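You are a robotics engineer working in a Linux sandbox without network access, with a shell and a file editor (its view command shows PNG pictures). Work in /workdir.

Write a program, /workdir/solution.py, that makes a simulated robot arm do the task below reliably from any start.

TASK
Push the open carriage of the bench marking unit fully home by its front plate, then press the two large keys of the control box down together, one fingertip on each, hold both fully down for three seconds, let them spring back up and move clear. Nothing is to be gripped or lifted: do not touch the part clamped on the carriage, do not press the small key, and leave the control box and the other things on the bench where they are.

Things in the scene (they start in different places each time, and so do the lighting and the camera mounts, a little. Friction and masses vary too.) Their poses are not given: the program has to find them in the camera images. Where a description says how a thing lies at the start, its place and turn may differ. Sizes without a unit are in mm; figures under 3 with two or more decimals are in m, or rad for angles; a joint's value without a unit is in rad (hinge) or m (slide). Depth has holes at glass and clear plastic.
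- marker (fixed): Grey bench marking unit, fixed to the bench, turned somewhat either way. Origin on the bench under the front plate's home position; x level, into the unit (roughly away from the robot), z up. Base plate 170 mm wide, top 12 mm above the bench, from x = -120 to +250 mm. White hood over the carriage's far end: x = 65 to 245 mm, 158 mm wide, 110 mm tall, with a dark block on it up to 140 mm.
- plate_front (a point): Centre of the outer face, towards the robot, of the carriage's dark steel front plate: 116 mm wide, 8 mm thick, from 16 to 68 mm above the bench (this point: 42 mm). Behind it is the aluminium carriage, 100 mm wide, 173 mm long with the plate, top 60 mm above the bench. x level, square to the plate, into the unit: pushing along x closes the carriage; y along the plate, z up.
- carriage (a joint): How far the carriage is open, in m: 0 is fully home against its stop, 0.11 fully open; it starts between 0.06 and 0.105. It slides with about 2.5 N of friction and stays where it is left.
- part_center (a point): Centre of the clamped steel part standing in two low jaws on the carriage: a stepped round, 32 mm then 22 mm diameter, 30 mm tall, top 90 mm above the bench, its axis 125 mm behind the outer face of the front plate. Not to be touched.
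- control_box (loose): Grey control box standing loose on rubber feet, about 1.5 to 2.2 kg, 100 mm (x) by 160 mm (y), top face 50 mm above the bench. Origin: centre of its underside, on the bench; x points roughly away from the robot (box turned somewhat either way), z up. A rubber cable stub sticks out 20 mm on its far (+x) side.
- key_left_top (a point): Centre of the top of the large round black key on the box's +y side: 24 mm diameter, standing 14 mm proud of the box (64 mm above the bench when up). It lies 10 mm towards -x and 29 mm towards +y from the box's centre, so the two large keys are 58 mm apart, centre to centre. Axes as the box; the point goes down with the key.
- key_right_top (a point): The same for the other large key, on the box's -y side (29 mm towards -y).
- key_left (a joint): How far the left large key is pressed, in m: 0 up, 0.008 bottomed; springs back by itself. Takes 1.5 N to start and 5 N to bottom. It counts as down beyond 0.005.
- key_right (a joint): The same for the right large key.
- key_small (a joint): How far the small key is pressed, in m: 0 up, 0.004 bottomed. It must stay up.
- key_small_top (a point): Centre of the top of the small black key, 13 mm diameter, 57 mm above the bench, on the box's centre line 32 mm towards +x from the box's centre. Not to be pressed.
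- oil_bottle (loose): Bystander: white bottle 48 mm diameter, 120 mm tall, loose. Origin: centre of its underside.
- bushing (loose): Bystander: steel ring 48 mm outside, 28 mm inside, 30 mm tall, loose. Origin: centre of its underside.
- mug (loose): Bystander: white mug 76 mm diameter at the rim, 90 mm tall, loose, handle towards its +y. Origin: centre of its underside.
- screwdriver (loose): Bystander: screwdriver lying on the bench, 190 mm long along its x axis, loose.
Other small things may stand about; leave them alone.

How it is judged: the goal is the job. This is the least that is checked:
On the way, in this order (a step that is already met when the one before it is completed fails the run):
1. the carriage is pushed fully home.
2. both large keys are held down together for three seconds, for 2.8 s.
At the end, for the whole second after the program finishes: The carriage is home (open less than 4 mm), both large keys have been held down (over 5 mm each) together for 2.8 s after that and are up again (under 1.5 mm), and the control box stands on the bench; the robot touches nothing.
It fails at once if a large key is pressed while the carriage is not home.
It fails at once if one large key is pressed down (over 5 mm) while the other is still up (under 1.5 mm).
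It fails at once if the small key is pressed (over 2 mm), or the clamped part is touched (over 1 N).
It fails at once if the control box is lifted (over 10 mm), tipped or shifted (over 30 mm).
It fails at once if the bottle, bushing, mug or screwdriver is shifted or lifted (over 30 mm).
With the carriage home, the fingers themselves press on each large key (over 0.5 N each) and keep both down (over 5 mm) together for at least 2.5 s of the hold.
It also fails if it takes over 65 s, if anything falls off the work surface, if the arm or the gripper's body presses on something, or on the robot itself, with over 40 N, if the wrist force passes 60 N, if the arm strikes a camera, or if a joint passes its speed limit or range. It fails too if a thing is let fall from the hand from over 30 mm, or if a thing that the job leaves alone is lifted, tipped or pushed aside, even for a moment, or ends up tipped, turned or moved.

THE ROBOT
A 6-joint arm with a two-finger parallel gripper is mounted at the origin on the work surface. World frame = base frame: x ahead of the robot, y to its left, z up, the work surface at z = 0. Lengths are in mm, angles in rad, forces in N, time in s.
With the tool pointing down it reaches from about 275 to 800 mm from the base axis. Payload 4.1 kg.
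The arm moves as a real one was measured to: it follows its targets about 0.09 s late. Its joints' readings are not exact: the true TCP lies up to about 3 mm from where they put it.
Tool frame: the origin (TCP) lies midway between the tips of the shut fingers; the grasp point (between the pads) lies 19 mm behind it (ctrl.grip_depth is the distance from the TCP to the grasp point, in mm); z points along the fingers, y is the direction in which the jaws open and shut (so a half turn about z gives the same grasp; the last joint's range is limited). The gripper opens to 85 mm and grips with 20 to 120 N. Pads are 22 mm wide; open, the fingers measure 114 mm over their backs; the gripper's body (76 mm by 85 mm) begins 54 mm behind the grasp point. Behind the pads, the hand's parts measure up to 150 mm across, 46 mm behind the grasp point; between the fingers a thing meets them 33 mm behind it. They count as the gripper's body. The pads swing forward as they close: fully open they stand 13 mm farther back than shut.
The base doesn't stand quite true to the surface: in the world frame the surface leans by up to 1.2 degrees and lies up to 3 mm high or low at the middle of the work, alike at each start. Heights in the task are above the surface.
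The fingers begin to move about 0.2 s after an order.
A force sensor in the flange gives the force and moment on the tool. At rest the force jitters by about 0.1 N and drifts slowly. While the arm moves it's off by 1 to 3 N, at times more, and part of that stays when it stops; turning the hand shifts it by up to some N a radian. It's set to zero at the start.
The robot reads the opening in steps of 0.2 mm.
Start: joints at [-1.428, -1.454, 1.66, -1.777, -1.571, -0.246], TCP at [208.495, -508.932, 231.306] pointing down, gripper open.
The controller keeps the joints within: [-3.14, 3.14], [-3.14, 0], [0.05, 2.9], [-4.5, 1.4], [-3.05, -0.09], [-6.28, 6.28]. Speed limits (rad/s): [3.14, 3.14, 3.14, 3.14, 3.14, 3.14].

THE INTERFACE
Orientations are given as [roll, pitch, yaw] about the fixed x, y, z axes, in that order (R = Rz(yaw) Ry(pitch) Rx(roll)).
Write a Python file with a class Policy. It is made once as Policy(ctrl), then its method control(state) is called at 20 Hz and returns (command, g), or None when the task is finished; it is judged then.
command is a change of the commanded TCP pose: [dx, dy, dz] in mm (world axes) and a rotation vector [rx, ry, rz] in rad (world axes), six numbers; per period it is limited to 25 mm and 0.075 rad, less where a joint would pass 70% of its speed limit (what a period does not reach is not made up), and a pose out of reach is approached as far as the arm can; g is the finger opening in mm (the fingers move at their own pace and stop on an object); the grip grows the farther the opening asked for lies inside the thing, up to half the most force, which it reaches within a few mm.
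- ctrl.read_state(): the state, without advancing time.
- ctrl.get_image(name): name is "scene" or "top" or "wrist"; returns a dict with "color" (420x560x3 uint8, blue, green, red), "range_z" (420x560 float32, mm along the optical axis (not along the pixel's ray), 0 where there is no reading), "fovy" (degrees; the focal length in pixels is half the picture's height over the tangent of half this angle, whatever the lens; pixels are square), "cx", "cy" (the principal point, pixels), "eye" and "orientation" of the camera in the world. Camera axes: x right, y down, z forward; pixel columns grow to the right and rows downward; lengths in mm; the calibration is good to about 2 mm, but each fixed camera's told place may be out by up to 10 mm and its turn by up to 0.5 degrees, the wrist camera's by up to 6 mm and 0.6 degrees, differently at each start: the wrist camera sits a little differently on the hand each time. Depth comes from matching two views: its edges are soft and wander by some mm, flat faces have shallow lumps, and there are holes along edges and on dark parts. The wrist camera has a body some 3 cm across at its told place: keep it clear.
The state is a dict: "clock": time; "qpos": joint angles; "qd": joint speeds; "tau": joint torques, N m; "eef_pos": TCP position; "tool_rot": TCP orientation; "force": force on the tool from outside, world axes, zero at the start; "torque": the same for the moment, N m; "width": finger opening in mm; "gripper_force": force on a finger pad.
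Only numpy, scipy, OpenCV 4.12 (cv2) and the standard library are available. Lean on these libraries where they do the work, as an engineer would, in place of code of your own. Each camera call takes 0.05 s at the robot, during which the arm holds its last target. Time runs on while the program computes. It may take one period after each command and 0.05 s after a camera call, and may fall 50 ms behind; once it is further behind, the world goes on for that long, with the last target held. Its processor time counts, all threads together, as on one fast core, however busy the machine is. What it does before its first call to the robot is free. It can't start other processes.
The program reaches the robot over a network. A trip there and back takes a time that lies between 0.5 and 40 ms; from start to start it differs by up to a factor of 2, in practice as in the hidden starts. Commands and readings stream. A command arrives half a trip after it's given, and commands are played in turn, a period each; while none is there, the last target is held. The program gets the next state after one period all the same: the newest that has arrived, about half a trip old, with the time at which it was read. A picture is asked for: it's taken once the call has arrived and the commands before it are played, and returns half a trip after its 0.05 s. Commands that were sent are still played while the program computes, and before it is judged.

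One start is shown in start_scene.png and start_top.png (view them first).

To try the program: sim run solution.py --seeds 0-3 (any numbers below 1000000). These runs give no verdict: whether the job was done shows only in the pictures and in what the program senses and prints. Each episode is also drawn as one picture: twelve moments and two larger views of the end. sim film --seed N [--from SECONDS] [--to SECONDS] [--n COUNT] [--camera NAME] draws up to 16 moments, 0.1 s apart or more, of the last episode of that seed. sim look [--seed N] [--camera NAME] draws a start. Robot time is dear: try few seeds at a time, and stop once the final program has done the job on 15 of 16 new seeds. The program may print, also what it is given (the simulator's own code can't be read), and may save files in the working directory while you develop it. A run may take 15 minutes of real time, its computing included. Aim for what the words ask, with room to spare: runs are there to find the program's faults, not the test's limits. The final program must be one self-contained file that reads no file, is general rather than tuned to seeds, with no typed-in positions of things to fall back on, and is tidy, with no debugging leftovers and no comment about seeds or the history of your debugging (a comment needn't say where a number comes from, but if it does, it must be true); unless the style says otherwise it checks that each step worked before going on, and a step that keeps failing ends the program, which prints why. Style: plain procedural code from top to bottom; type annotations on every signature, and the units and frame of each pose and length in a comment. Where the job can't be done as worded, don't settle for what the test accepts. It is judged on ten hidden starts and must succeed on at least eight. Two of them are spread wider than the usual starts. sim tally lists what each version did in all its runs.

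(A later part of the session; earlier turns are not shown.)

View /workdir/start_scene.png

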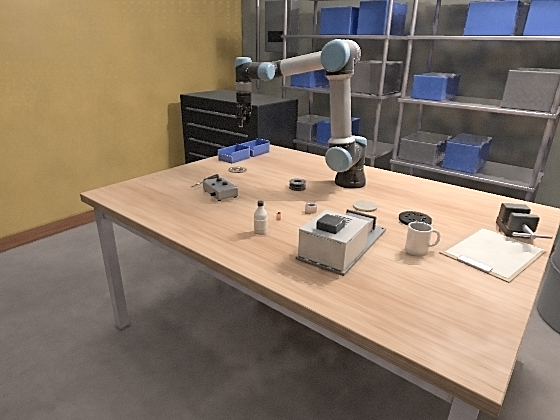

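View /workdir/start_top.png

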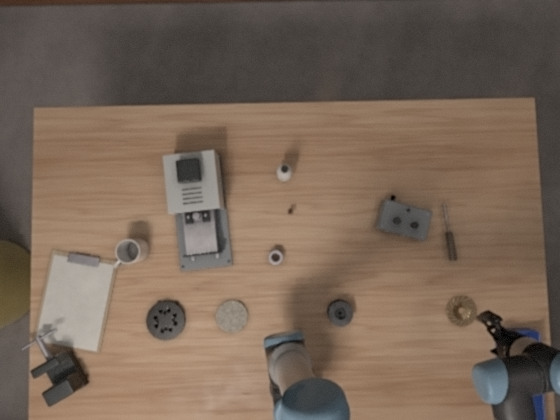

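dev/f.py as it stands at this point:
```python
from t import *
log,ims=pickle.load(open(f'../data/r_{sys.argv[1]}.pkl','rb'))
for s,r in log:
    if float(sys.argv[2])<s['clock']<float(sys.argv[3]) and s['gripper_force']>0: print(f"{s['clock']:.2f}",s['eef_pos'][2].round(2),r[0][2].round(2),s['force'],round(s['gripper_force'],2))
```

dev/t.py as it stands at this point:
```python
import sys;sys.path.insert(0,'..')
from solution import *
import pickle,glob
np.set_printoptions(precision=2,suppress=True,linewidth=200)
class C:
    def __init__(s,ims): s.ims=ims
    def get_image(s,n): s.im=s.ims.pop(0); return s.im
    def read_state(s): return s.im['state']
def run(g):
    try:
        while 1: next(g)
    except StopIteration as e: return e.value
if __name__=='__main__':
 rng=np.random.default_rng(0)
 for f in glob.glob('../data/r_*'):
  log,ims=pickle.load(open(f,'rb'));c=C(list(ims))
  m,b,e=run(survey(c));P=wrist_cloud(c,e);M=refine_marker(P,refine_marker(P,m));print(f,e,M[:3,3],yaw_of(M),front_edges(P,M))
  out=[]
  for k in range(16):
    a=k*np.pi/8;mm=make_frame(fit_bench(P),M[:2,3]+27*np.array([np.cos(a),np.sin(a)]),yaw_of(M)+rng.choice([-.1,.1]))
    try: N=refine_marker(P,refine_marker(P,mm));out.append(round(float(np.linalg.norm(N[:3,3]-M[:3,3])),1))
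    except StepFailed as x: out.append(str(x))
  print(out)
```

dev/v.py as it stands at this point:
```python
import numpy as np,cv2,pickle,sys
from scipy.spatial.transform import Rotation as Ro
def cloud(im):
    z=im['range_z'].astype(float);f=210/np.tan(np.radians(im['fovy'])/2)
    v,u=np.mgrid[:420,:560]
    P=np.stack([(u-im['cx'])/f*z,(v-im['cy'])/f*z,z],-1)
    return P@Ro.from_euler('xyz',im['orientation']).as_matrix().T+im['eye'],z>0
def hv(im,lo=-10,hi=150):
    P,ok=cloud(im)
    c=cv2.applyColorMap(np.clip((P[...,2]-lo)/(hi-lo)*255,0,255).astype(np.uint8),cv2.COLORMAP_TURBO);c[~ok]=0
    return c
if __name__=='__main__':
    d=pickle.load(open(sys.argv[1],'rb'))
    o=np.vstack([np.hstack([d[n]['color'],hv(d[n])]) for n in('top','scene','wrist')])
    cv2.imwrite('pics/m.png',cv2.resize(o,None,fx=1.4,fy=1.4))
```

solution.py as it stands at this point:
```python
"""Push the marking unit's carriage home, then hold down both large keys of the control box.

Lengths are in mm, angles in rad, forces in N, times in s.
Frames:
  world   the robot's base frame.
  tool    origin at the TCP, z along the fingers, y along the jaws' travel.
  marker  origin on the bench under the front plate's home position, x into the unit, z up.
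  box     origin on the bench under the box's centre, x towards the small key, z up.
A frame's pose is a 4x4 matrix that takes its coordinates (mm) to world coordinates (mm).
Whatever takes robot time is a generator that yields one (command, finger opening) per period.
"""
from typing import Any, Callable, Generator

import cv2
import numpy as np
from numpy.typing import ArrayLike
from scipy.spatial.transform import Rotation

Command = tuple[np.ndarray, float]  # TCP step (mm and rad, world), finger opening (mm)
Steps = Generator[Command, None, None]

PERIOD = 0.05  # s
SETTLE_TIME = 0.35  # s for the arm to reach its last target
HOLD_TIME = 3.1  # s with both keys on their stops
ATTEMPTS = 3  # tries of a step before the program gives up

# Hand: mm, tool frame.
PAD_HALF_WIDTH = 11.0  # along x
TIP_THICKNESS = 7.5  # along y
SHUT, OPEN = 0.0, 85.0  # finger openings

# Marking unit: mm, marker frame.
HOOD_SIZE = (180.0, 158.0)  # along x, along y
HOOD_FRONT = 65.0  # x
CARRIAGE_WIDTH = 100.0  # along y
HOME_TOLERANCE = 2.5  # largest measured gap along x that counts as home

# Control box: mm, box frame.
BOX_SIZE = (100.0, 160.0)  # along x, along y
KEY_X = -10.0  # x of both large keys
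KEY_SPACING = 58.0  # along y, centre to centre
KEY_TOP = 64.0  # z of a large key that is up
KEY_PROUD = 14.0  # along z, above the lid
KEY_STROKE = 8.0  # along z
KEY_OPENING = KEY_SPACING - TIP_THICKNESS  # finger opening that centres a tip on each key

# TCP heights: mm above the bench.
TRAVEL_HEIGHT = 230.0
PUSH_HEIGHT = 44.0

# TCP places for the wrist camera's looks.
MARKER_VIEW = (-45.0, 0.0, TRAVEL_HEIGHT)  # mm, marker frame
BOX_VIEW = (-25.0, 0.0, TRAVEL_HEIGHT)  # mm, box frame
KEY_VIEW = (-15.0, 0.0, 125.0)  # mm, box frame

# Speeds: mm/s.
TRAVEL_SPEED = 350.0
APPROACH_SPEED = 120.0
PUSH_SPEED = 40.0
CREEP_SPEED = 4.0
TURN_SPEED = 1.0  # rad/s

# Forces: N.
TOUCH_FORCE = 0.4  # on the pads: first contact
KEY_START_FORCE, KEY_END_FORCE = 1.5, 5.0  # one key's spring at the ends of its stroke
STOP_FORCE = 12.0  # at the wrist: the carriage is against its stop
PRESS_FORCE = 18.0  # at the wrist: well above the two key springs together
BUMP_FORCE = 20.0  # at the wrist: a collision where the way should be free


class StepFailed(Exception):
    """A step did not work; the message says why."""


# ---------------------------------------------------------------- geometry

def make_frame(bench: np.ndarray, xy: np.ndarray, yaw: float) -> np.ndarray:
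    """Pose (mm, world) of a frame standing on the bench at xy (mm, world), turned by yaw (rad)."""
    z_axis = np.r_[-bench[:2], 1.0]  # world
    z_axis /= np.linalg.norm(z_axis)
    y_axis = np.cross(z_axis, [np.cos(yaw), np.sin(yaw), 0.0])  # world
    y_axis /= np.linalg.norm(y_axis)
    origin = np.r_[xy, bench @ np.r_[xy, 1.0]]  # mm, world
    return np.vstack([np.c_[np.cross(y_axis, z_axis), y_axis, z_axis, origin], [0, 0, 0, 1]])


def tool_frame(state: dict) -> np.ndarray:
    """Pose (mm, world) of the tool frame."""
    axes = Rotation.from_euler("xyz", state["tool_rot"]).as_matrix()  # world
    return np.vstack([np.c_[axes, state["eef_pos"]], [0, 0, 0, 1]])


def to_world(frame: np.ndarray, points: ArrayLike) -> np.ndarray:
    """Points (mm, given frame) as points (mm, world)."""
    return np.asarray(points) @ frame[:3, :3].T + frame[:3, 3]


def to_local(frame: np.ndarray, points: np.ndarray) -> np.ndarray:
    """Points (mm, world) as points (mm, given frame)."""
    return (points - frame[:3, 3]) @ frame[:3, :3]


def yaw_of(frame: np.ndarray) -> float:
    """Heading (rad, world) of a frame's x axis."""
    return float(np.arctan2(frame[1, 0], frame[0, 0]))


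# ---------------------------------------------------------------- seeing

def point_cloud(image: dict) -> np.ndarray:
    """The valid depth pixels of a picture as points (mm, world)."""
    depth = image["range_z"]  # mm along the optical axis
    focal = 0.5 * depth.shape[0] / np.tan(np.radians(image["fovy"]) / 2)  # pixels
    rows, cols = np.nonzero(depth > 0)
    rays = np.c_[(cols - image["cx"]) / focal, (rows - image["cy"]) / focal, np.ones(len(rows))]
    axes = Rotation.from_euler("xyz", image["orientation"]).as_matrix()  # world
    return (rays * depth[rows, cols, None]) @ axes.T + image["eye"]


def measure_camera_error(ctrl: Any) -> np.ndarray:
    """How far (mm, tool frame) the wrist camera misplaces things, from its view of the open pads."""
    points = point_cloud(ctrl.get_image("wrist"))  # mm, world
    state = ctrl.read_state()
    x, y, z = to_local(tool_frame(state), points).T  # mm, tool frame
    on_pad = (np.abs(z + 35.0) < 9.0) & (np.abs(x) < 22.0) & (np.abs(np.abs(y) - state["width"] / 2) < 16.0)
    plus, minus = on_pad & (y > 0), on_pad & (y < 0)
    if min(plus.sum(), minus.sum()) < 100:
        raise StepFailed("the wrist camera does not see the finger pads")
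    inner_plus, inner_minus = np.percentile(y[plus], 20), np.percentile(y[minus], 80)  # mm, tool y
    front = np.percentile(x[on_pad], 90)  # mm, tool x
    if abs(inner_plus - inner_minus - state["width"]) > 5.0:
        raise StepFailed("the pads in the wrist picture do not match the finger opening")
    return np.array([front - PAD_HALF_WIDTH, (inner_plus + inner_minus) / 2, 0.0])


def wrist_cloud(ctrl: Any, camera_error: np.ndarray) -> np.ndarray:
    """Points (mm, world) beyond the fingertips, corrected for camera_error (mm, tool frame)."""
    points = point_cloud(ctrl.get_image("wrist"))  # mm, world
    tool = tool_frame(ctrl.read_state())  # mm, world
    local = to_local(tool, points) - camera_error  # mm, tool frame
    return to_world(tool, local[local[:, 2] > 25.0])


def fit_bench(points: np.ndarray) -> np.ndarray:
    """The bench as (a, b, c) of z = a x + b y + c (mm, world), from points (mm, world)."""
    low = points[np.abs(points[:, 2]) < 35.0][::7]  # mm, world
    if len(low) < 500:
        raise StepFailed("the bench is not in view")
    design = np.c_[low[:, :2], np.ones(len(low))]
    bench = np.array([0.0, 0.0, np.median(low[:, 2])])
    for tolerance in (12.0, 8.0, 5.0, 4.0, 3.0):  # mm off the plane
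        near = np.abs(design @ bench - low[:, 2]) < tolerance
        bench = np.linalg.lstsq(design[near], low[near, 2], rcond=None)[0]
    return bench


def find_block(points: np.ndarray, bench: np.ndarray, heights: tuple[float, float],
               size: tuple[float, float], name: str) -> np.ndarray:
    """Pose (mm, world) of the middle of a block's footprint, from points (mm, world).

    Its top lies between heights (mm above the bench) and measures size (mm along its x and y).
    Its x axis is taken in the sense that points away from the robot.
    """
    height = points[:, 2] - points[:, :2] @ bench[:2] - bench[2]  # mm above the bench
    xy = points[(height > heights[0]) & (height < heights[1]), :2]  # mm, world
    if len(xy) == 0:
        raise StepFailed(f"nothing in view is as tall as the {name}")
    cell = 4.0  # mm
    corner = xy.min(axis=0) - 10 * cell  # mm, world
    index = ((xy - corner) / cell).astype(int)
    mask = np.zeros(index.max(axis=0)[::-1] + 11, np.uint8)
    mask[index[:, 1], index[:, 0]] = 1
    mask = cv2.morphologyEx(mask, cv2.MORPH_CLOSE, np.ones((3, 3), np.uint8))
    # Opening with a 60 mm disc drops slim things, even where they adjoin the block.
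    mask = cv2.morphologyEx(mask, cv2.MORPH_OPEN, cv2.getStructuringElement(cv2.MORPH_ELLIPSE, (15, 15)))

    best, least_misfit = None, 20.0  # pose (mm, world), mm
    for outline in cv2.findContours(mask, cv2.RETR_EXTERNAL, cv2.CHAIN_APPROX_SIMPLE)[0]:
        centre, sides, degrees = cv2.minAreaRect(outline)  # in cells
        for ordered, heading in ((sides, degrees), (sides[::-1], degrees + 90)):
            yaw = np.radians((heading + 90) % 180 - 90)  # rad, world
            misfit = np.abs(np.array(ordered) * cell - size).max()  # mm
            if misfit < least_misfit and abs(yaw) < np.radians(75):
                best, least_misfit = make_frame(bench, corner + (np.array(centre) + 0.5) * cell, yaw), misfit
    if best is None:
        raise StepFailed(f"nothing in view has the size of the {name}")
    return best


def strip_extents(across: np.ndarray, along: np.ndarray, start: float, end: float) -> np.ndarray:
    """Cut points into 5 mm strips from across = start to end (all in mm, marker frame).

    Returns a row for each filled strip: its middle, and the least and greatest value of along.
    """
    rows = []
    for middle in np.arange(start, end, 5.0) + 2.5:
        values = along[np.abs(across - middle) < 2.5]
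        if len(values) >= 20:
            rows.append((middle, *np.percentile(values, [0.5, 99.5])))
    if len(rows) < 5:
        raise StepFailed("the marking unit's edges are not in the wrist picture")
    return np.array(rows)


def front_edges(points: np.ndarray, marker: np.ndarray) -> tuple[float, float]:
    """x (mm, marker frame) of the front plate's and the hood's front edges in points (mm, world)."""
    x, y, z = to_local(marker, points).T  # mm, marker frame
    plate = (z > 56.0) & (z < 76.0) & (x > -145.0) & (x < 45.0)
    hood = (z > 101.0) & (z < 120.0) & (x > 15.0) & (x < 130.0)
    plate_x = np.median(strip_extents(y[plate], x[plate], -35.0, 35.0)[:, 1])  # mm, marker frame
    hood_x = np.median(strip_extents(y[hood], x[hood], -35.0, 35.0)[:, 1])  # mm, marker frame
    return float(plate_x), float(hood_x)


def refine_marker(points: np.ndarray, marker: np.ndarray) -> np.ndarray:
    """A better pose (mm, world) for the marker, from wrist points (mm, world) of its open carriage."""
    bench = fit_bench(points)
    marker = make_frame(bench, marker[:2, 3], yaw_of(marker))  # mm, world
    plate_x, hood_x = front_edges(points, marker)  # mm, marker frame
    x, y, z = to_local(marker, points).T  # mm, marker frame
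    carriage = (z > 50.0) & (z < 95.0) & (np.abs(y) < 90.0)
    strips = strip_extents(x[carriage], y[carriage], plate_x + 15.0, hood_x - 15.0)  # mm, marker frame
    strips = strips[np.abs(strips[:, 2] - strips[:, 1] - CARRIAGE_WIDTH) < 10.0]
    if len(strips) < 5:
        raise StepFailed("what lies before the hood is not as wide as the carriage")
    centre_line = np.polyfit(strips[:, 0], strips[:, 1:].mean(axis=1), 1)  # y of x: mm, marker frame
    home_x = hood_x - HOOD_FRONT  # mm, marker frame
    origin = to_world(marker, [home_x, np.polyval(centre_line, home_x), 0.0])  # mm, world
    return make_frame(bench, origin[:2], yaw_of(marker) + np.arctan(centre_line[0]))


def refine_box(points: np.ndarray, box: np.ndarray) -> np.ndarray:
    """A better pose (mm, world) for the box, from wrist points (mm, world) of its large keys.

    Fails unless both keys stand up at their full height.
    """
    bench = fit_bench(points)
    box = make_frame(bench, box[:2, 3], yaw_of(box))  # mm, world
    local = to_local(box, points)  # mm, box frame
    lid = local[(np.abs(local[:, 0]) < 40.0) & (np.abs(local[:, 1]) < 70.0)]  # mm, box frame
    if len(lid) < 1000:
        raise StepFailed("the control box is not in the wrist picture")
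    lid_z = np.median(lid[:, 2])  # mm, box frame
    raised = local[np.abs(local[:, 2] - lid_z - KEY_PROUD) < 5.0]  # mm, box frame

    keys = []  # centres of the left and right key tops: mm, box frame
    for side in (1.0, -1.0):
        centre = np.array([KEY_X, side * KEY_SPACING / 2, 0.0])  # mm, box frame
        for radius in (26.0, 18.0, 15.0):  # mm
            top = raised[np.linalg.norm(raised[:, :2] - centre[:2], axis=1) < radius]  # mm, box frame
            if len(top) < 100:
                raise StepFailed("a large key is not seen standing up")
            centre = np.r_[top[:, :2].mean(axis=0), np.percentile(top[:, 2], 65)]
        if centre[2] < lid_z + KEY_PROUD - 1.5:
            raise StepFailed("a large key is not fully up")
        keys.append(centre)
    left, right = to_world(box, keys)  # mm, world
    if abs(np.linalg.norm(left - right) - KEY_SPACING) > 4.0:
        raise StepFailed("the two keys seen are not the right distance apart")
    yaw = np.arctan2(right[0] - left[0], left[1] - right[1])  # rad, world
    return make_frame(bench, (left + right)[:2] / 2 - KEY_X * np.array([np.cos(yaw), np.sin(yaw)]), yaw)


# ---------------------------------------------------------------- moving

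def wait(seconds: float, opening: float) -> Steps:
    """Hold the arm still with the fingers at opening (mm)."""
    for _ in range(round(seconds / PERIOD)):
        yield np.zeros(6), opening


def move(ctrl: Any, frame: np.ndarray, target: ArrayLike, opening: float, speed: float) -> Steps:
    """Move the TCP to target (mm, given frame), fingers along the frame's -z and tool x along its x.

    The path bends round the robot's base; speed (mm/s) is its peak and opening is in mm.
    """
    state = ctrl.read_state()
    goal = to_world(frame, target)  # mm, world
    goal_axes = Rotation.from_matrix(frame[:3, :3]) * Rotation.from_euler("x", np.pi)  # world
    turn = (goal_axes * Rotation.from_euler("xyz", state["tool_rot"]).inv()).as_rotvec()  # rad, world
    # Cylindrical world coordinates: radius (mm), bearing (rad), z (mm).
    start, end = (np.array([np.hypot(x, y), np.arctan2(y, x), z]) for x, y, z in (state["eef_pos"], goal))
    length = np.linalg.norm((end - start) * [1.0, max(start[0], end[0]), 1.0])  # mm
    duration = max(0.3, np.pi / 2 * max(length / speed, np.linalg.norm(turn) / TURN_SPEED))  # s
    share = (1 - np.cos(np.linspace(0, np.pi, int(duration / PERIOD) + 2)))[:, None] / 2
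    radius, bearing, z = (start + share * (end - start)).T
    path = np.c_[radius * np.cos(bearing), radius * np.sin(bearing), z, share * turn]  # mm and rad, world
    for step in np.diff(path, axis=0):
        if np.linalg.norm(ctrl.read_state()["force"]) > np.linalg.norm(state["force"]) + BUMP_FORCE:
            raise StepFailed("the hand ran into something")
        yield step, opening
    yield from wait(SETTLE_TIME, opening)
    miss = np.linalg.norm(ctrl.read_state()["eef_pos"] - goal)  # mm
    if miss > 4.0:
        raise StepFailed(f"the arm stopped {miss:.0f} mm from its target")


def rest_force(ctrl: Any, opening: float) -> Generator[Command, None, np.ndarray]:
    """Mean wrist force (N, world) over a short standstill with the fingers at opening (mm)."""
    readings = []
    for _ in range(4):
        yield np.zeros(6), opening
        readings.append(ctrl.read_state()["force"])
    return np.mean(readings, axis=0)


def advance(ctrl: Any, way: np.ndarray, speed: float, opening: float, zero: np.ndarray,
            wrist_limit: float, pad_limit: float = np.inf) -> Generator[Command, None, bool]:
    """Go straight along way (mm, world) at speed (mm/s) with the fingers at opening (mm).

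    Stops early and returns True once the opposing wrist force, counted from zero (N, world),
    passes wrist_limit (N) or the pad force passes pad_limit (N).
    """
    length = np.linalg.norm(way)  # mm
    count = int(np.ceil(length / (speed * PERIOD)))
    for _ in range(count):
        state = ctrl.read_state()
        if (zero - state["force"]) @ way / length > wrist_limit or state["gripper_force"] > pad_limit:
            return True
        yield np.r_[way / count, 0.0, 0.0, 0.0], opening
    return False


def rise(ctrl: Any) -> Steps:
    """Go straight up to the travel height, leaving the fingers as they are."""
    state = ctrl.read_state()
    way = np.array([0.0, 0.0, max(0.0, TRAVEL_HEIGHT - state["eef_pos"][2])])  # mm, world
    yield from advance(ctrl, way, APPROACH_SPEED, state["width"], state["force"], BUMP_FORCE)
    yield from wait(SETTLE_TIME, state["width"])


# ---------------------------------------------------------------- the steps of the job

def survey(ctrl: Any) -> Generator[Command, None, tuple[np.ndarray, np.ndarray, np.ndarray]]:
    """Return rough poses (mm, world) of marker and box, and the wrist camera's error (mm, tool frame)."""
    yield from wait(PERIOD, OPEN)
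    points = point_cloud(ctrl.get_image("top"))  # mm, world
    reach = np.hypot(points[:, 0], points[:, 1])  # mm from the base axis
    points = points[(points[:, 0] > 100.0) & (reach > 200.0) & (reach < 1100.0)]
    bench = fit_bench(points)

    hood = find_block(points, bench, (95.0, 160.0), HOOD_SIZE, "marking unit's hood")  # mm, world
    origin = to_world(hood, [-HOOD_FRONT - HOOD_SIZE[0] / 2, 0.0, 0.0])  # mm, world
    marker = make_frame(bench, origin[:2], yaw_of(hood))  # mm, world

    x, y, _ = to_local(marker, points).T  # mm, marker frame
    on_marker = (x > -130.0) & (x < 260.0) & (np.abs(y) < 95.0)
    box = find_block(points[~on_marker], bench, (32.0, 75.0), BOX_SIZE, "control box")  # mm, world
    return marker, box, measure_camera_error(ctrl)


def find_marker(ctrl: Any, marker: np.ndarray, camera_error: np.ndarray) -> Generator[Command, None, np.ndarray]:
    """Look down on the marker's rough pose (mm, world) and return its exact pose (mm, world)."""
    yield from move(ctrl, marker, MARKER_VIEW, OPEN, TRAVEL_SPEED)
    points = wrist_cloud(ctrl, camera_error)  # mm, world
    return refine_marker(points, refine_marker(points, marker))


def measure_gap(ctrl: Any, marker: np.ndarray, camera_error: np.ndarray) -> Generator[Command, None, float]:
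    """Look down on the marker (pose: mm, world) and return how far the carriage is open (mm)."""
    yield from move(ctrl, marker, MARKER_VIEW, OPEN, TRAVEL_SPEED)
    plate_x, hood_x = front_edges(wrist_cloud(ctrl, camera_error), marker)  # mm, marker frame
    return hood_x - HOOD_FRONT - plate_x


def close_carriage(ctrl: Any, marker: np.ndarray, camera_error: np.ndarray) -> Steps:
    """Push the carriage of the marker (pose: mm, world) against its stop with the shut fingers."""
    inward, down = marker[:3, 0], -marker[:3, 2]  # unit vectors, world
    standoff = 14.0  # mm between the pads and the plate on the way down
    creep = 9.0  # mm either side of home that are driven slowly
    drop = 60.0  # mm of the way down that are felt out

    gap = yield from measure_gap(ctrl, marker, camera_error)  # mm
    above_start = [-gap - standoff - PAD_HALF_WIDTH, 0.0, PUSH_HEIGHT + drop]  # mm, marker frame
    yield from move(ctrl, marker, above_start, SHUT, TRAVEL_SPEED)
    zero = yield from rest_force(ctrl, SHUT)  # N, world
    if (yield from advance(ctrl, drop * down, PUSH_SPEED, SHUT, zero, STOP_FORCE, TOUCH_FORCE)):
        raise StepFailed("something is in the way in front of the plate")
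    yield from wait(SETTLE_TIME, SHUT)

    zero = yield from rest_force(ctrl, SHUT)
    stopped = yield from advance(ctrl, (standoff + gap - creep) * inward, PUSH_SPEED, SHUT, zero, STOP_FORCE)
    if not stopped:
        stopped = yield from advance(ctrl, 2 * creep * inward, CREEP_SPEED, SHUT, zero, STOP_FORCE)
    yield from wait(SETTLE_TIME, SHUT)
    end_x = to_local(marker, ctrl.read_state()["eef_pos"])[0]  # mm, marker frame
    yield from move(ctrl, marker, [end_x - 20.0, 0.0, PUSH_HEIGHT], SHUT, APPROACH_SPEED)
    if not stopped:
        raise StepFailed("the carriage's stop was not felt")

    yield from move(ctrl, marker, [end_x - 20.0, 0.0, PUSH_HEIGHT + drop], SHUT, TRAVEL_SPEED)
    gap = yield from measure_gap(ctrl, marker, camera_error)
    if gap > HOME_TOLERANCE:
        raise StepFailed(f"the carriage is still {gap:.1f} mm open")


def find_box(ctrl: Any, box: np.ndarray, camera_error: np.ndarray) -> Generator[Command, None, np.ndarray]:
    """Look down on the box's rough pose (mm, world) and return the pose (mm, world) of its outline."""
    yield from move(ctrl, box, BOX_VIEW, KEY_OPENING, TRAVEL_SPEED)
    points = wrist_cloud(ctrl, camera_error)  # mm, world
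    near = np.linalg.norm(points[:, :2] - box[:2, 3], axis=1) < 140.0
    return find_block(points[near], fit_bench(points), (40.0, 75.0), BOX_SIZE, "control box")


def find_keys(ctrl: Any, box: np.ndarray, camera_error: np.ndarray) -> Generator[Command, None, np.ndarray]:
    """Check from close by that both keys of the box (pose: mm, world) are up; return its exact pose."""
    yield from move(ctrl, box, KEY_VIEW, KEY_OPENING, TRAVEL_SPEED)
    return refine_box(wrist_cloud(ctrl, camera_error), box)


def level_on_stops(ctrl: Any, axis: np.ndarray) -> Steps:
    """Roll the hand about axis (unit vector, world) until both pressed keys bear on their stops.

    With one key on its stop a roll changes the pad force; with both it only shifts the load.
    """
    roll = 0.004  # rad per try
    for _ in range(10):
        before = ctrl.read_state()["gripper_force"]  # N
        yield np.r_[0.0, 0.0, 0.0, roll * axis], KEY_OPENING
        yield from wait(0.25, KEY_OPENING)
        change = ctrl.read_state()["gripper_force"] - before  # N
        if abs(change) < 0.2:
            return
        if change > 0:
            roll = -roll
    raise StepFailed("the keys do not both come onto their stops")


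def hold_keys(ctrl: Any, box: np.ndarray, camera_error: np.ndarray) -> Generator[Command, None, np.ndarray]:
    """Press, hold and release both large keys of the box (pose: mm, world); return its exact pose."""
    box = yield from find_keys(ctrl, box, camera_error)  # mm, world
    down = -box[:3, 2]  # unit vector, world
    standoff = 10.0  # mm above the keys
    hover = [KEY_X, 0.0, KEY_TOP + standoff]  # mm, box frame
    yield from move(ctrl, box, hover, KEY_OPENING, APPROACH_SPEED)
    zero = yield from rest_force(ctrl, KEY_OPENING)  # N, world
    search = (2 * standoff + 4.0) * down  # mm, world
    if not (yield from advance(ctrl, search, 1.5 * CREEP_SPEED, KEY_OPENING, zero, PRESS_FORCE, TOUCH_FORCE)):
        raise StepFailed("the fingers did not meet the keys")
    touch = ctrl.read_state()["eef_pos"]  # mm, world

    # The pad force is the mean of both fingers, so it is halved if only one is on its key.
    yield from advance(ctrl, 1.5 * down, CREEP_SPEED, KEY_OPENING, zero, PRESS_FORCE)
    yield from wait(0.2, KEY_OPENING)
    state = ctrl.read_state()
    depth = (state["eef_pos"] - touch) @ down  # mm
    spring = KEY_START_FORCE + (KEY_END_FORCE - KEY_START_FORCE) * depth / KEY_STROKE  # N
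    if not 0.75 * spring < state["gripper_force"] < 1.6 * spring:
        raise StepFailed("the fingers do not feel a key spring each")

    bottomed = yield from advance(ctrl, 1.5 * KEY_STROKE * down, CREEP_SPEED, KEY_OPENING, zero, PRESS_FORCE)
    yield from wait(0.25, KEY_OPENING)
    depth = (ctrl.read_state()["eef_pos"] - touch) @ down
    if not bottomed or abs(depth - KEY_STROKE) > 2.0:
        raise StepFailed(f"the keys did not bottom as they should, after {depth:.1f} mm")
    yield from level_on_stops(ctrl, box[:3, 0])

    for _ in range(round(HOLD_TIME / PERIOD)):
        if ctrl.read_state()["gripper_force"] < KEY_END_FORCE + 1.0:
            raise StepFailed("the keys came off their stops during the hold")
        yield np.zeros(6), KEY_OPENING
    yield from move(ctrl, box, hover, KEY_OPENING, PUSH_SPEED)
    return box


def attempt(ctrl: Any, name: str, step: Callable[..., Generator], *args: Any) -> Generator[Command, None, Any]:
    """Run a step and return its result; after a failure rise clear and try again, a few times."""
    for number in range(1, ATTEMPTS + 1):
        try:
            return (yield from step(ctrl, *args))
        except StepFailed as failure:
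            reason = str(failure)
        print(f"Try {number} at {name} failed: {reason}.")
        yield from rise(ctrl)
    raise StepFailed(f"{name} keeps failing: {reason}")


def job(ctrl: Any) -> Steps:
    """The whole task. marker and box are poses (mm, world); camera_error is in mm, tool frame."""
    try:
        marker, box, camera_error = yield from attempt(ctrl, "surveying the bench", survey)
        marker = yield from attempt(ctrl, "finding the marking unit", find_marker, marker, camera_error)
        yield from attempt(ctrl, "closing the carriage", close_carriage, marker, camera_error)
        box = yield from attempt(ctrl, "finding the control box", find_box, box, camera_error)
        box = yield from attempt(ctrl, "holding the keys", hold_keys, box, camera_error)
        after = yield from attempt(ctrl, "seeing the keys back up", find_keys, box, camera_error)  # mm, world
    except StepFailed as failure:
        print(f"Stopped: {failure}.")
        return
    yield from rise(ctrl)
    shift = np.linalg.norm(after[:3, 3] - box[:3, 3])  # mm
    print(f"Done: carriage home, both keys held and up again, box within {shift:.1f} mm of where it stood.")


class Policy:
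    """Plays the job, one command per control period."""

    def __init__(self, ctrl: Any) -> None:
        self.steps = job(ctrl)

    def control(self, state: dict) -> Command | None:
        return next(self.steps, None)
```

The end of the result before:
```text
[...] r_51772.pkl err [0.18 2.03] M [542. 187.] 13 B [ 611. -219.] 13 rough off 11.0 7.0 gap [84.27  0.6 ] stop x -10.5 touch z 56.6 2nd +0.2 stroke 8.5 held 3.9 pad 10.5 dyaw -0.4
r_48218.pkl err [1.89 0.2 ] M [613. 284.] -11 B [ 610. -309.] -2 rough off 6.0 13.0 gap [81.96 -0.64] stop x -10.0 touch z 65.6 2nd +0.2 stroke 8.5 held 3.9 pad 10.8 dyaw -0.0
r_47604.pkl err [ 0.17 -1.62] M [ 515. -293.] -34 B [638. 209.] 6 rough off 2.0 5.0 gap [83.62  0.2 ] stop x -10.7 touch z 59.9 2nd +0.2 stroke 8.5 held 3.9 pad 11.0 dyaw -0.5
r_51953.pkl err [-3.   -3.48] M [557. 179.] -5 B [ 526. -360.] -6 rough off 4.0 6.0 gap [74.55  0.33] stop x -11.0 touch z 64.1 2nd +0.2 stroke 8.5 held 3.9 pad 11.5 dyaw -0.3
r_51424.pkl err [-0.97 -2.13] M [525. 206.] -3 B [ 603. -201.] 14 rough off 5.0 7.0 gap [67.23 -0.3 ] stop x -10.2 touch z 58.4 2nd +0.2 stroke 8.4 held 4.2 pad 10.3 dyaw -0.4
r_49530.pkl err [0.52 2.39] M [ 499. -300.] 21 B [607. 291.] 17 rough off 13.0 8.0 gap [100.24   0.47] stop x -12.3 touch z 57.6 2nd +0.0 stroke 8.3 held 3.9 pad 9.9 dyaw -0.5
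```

```bash
cd /workdir; sim film --seed 10 --from 23 --to 32 --n 8 --camera wrist; sim film --seed 7 --from 5 --to 17 --n 8 --camera wrist
```

```text
picture: /workdir/pics/part_0_10.png
picture: /workdir/pics/part_1_7.png
```

View /workdir/pics/part_0_10.png

View /workdir/pics/part_1_7.png

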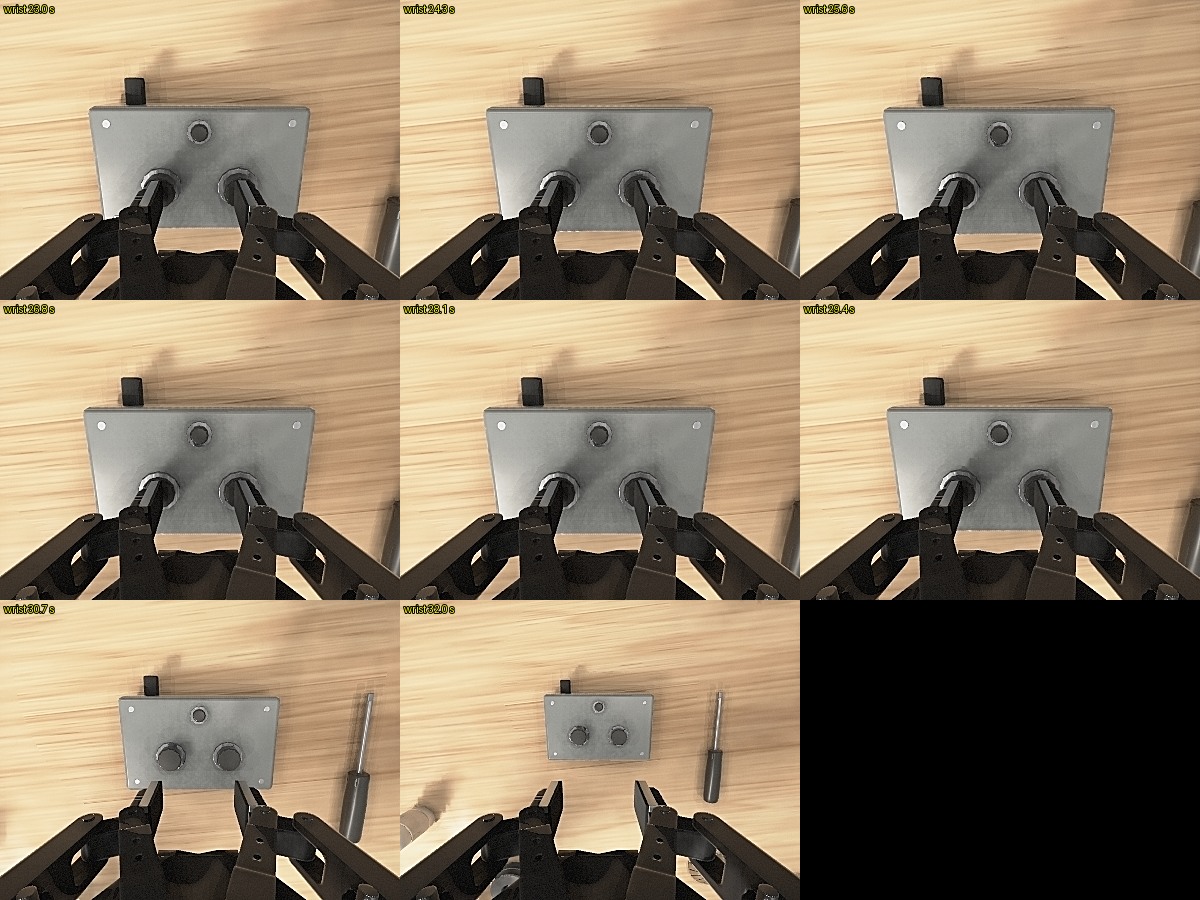

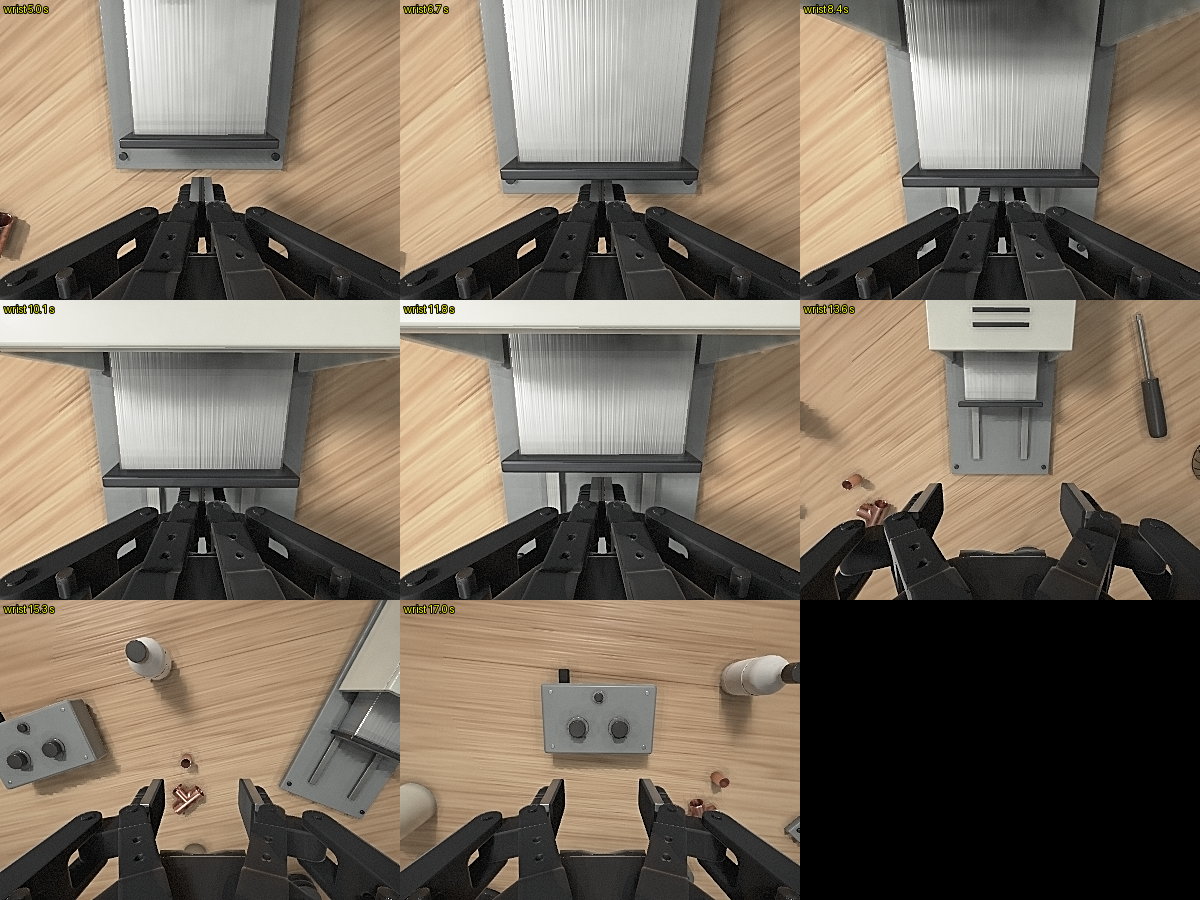

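```bash
cd /workdir; python3 - <<'E'
s=open('solution.py').read()
s=s.replace('''def attempt(''','''def check_box(ctrl: Any, box: np.ndarray, camera_error: np.ndarray) -> Steps:
    """Check that both keys have sprung back and that the box still has its pose (mm, world)."""
    now = yield from find_keys(ctrl, box, camera_error)  # mm, world
    shift = np.linalg.norm(now[:3, 3] - box[:3, 3])  # mm
    if shift > 2.0:
        raise StepFailed(f"the control box has moved by {shift:.1f} mm")


def attempt(''')
s=s.replace('''        after = yield from attempt(ctrl, "seeing the keys back up", find_keys, box, camera_error)  # mm, world
''','''        yield from attempt(ctrl, "checking the control box", check_box, box, camera_error)
''')
s=s.replace('''    shift = np.linalg.norm(after[:3, 3] - box[:3, 3])  # mm
    print(f"Done: carriage home, both keys held and up again, box within {shift:.1f} mm of where it stood.")
''','''    print("Done: the carriage is home, both keys were held and are up again, and the box has not moved.")
''')
s=s.replace("(2 * standoff + 4.0) * down","2.6 * standoff * down")
s=s.replace('''    zero = yield from rest_force(ctrl, SHUT)
''','''    zero = yield from rest_force(ctrl, SHUT)  # N, world
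''').replace('''    gap = yield from measure_gap(ctrl, marker, camera_error)
''','''    gap = yield from measure_gap(ctrl, marker, camera_error)  # mm
''').replace('''["eef_pos"] - touch) @ down
''','''["eef_pos"] - touch) @ down  # mm
''')
open('solution.py','w').write(s)
f=s.replace("KEY_OPENING = KEY_SPACING - TIP_THICKNESS","KEY_OPENING = 22.0").replace("hover = [KEY_X, 0.0,","hover = [KEY_X, 14.0,").replace("ATTEMPTS = 3","ATTEMPTS = 2")
open('dev/fault.py','w').write(f+open('dev/tail.py').read())
E
sim run dev/fault.py --seeds 5-5; cd dev; python3 f.py 49230 18 40 | head -24
cat > m.py <<'E'
from t import *
import solution
orig=cv2.minAreaRect
def spy(o):
    r=orig(o);print('   ',np.sort(np.array(r[1])*4).round(),end='');return r
cv2.minAreaRect=spy
for f in glob.glob('../data/r_*'):
    log,ims=pickle.load(open(f,'rb'));c=C(list(ims));run(survey(c))
    im=ims[1];x,y,z=to_local(tool_frame(im['state']),point_cloud(im)).T;w=im['state']['width']
    on=(abs(z+35)<9)&(abs(x)<22)&(abs(abs(y)-w/2)<16);print('  pads',(on&(y>0)).sum(),(on&(y<0)).sum(),round(np.percentile(y[on&(y>0)],20)-np.percentile(y[on&(y<0)],80)-w,1))
E
python3 m.py
```

```text
seed 5: ran (30.91 s, 0.33 s of it while the program computed)
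  peaks (forces smoothed over 0.04 s; joint_speed as a share of its limit): {'wrist_N': 19.14, 'joint_speed': 0.28}
  printed:
    Try 1 at holding the keys failed: the fingers do not feel a key spring each.
    Try 2 at holding the keys failed: the fingers do not feel a key spring each.
    Stopped: holding the keys keeps failing: the fingers do not feel a key spring each.
    log 49230
seed 5 drawn, picture: /workdir/pics/film_19_5.png
1 run
21.31 62.25 -0.19 [-0.91 -2.2   2.28] 0.69
21.36 61.98 -0.19 [-0.68 -1.88  2.54] 0.75
21.41 61.74 -0.19 [-0.75 -1.85  2.66] 0.8
21.46 61.52 -0.19 [-0.74 -1.71  2.64] 0.85
21.51 61.35 -0.19 [-1.07 -2.02  2.41] 0.89
21.56 61.17 -0.19 [-1.07 -1.73  2.71] 0.93
21.61 60.98 -0.19 [-1.14 -2.13  2.72] 0.96
21.66 60.81 -0.19 [-1.02 -2.26  2.75] 1.0
21.71 60.63 0.0 [-1.21 -1.93  2.6 ] 1.04
21.76 60.45 0.0 [-1.17 -1.8   2.67] 1.08
21.81 60.3 0.0 [-1.22 -1.81  2.81] 1.11
21.86 60.29 0.0 [-1.14 -1.98  2.99] 1.11
21.91 60.27 5.85 [-1.24 -2.01  2.78] 1.11
21.96 60.32 5.85 [-0.34 -1.81  1.81] 1.1
22.01 62.28 5.85 [ 0.69 -1.42  0.13] 0.61
27.19 62.25 -0.19 [-1.14 -1.21  1.44] 0.69
27.24 61.99 -0.19 [-1.36 -1.66  1.79] 0.75
27.29 61.75 -0.19 [-1.45 -1.75  2.  ] 0.8
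27.34 61.54 -0.19 [-1.67 -1.51  2.08] 0.84
27.39 61.33 -0.19 [-1.91 -1.61  2.01] 0.88
27.44 61.18 -0.19 [-1.95 -1.76  1.91] 0.92
27.49 60.99 -0.19 [-1.8  -1.61  2.27] 0.96
27.54 60.8 -0.19 [-1.76 -1.59  2.37] 1.0
27.59 60.64 0.0 [-1.66 -1.73  2.15] 1.04
    [157. 175.]    [100. 159.]  pads 1425 1306 -0.7
    [156. 176.]    [105. 165.]  pads 1171 1137 0.5
    [155. 179.]    [ 99. 156.]  pads 1374 1204 0.2
    [158. 177.]    [104. 165.]  pads 1231 1075 0.0
    [156. 179.]    [ 99. 165.]  pads 1462 1158 -0.4
    [153. 183.]    [ 99. 159.]  pads 1220 1107 -0.2
    [161. 181.]    [104. 156.]  pads 1343 1269 0.1
    [161. 178.]    [101. 160.]  pads 1250 1065 0.3
    [153. 176.]    [101. 154.]  pads 1308 1165 -0.0
    [162. 185.]    [107. 165.]  pads 1451 1328 -0.6
```

```bash
cd /workdir; sim run solution.py --seeds 100-107
```

```text
seed 100: ran (33.87 s, 0.09 s of it while the program computed)
  peaks (forces smoothed over 0.04 s; joint_speed as a share of its limit): {'wrist_N': 25.43, 'joint_speed': 0.31}
  printed:
    Done: the carriage is home, both keys were held and are up again, and the box has not moved.
seed 101: ran (33.18 s)
  peaks (forces smoothed over 0.04 s; joint_speed as a share of its limit): {'wrist_N': 24.71, 'joint_speed': 0.37}
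  printed:
    Done: the carriage is home, both keys were held and are up again, and the box has not moved.
seed 102: ran (32.93 s)
  peaks (forces smoothed over 0.04 s; joint_speed as a share of its limit): {'wrist_N': 24.21, 'joint_speed': 0.28}
  printed:
    Done: the carriage is home, both keys were held and are up again, and the box has not moved.
seed 103: ran (31.74 s, 0.05 s of it while the program computed)
  peaks (forces smoothed over 0.04 s; joint_speed as a share of its limit): {'wrist_N': 25.92, 'joint_speed': 0.27}
  printed:
    Done: the carriage is home, both keys were held and are up again, and the box has not moved.
seed 104: ran (34.24 s)
  peaks (forces smoothed over 0.04 s; joint_speed as a share of its limit): {'wrist_N': 27.62, 'joint_speed': 0.28}
  printed:
    Done: the carriage is home, both keys were held and are up again, and the box has not moved.
seed 105: ran (34.19 s, 0.08 s of it while the program computed)
  peaks (forces smoothed over 0.04 s; joint_speed as a share of its limit): {'wrist_N': 25.36, 'joint_speed': 0.26}
  printed:
    Done: the carriage is home, both keys were held and are up again, and the box has not moved.
seed 106: ran (33.63 s, 0.09 s of it while the program computed)
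  peaks (forces smoothed over 0.04 s; joint_speed as a share of its limit): {'wrist_N': 25.07, 'joint_speed': 0.3}
  printed:
    Done: the carriage is home, both keys were held and are up again, and the box has not moved.
seed 107: ran (34.67 s, 0.12 s of it while the program computed)
  peaks (forces smoothed over 0.04 s; joint_speed as a share of its limit): {'wrist_N': 25.76, 'joint_speed': 0.3}
  printed:
    Done: the carriage is home, both keys were held and are up again, and the box has not moved.
seed 100 drawn, picture: /workdir/pics/film_27_100.png
seed 101 drawn, picture: /workdir/pics/film_27_101.png
seed 102 drawn, picture: /workdir/pics/film_27_102.png
seed 103 drawn, picture: /workdir/pics/film_27_103.png
seed 104 drawn, picture: /workdir/pics/film_27_104.png
seed 105 drawn, picture: /workdir/pics/film_27_105.png
seed 106 drawn, picture: /workdir/pics/film_27_106.png
seed 107 drawn, picture: /workdir/pics/film_27_107.png
8 run
```

```bash
cd /workdir; sim run solution.py --seeds 108-115; python3 - <<'E'
import cv2,glob,numpy as np
T=[]
for s in range(100,116):
    im=cv2.imread(glob.glob(f'pics/film_*_{s}.png')[0]);t=im[675:,600:].copy();cv2.putText(t,str(s),(480,40),0,1.2,(0,255,255),2);T.append(cv2.resize(t,(500,375),interpolation=cv2.INTER_AREA))
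cv2.imwrite('pics/m.png',np.vstack([np.hstack(T[i:i+4]) for i in range(0,16,4)]))
E
sim tally solution.py
```

View /workdir/pics/m.png

```text
seed 108: ran (34.72 s, 0.19 s of it while the program computed)
  peaks (forces smoothed over 0.04 s; joint_speed as a share of its limit): {'wrist_N': 24.77, 'joint_speed': 0.36}
  printed:
    Done: the carriage is home, both keys were held and are up again, and the box has not moved.
seed 109: ran (31.05 s, 0.24 s of it while the program computed)
  peaks (forces smoothed over 0.04 s; joint_speed as a share of its limit): {'wrist_N': 25.37, 'joint_speed': 0.28}
  printed:
    Done: the carriage is home, both keys were held and are up again, and the box has not moved.
seed 110: ran (33.04 s, 0.19 s of it while the program computed)
  peaks (forces smoothed over 0.04 s; joint_speed as a share of its limit): {'wrist_N': 24.25, 'joint_speed': 0.27}
  printed:
    Done: the carriage is home, both keys were held and are up again, and the box has not moved.
seed 111: ran (33.57 s, 0.14 s of it while the program computed)
  peaks (forces smoothed over 0.04 s; joint_speed as a share of its limit): {'wrist_N': 25.43, 'joint_speed': 0.3}
  printed:
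    Done: the carriage is home, both keys were held and are up again, and the box has not moved.
seed 112: ran (34.88 s)
  peaks (forces smoothed over 0.04 s; joint_speed as a share of its limit): {'wrist_N': 26.81, 'joint_speed': 0.25}
  printed:
    Done: the carriage is home, both keys were held and are up again, and the box has not moved.
seed 113: ran (33.78 s)
  peaks (forces smoothed over 0.04 s; joint_speed as a share of its limit): {'wrist_N': 27.84, 'joint_speed': 0.28}
  printed:
    Done: the carriage is home, both keys were held and are up again, and the box has not moved.
seed 114: ran (30.78 s, 0.06 s of it while the program computed)
  peaks (forces smoothed over 0.04 s; joint_speed as a share of its limit): {'wrist_N': 25.11, 'joint_speed': 0.25}
  printed:
    Done: the carriage is home, both keys were held and are up again, and the box has not moved.
seed 115: ran (30.87 s)
  peaks (forces smoothed over 0.04 s; joint_speed as a share of its limit): {'wrist_N': 24.76, 'joint_speed': 0.3}
  printed:
    Done: the carriage is home, both keys were held and are up again, and the box has not moved.
seed 108 drawn, picture: /workdir/pics/film_35_108.png
seed 109 drawn, picture: /workdir/pics/film_35_109.png
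seed 110 drawn, picture: /workdir/pics/film_35_110.png
seed 111 drawn, picture: /workdir/pics/film_35_111.png
seed 112 drawn, picture: /workdir/pics/film_35_112.png
seed 113 drawn, picture: /workdir/pics/film_35_113.png
seed 114 drawn, picture: /workdir/pics/film_35_114.png
seed 115 drawn, picture: /workdir/pics/film_35_115.png
8 run
version 1, dev/grab.py: 1 runs, on seeds 1; peak wrist force 0 N, highest fall 0 mm, largest shift of a thing to be left alone 0 mm
version 2, dev/look.py: 2 runs, on seeds 1-2; peak wrist force 0 N, highest fall 0 mm, largest shift of a thing to be left alone 0 mm
version 3, dev/look.py: 2 runs, on seeds 1-2; peak wrist force 2 N, highest fall 0 mm, largest shift of a thing to be left alone 0 mm
version 4, dev/logged.py: 2 runs, on seeds 1-2; peak wrist force 24 N, highest fall 0 mm, largest shift of a thing to be left alone 0 mm
version 5, dev/logged.py: 2 runs, on seeds 2-3; peak wrist force 28 N, highest fall 0 mm, largest shift of a thing to be left alone 0 mm
version 6, dev/logged.py: 4 runs, on seeds 4-7; peak wrist force 26 N, highest fall 0 mm, largest shift of a thing to be left alone 0 mm
version 7, dev/logged.py: 5 runs, on seeds 4,7-10; peak wrist force 27 N, highest fall 0 mm, largest shift of a thing to be left alone 0 mm
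version 8, dev/fault.py: 1 runs, on seeds 5; peak wrist force 19 N, highest fall 0 mm, largest shift of a thing to be left alone 0 mm
version 9, solution.py as it stands: 16 runs, on seeds 100-115; peak wrist force 28 N, highest fall 0 mm, largest shift of a thing to be left alone 0 mm
```

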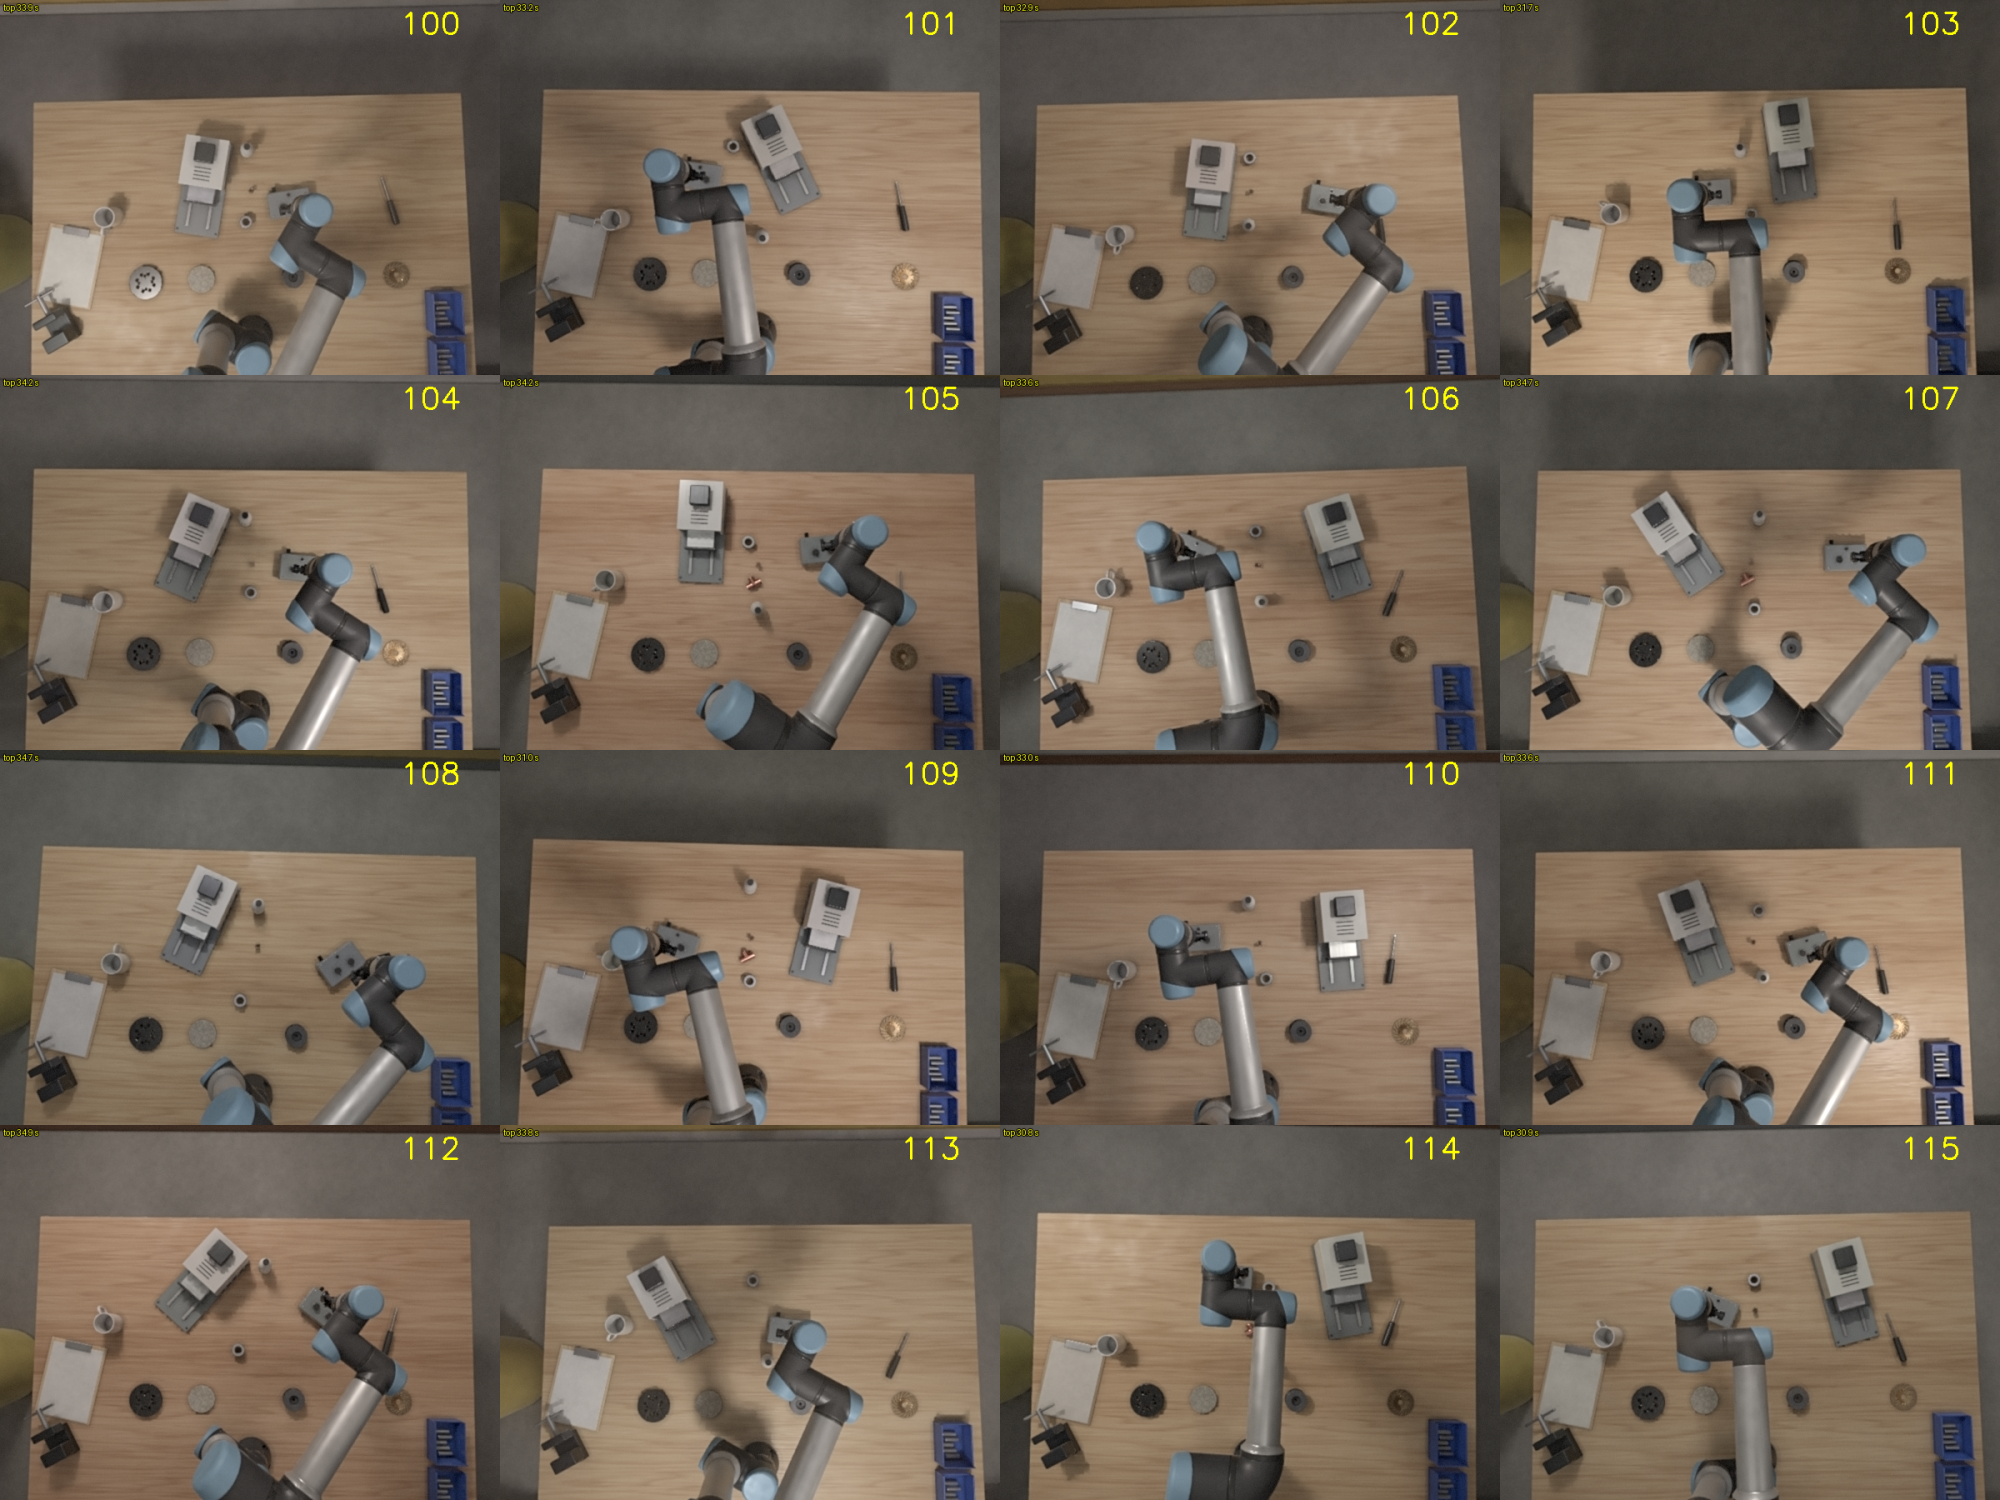

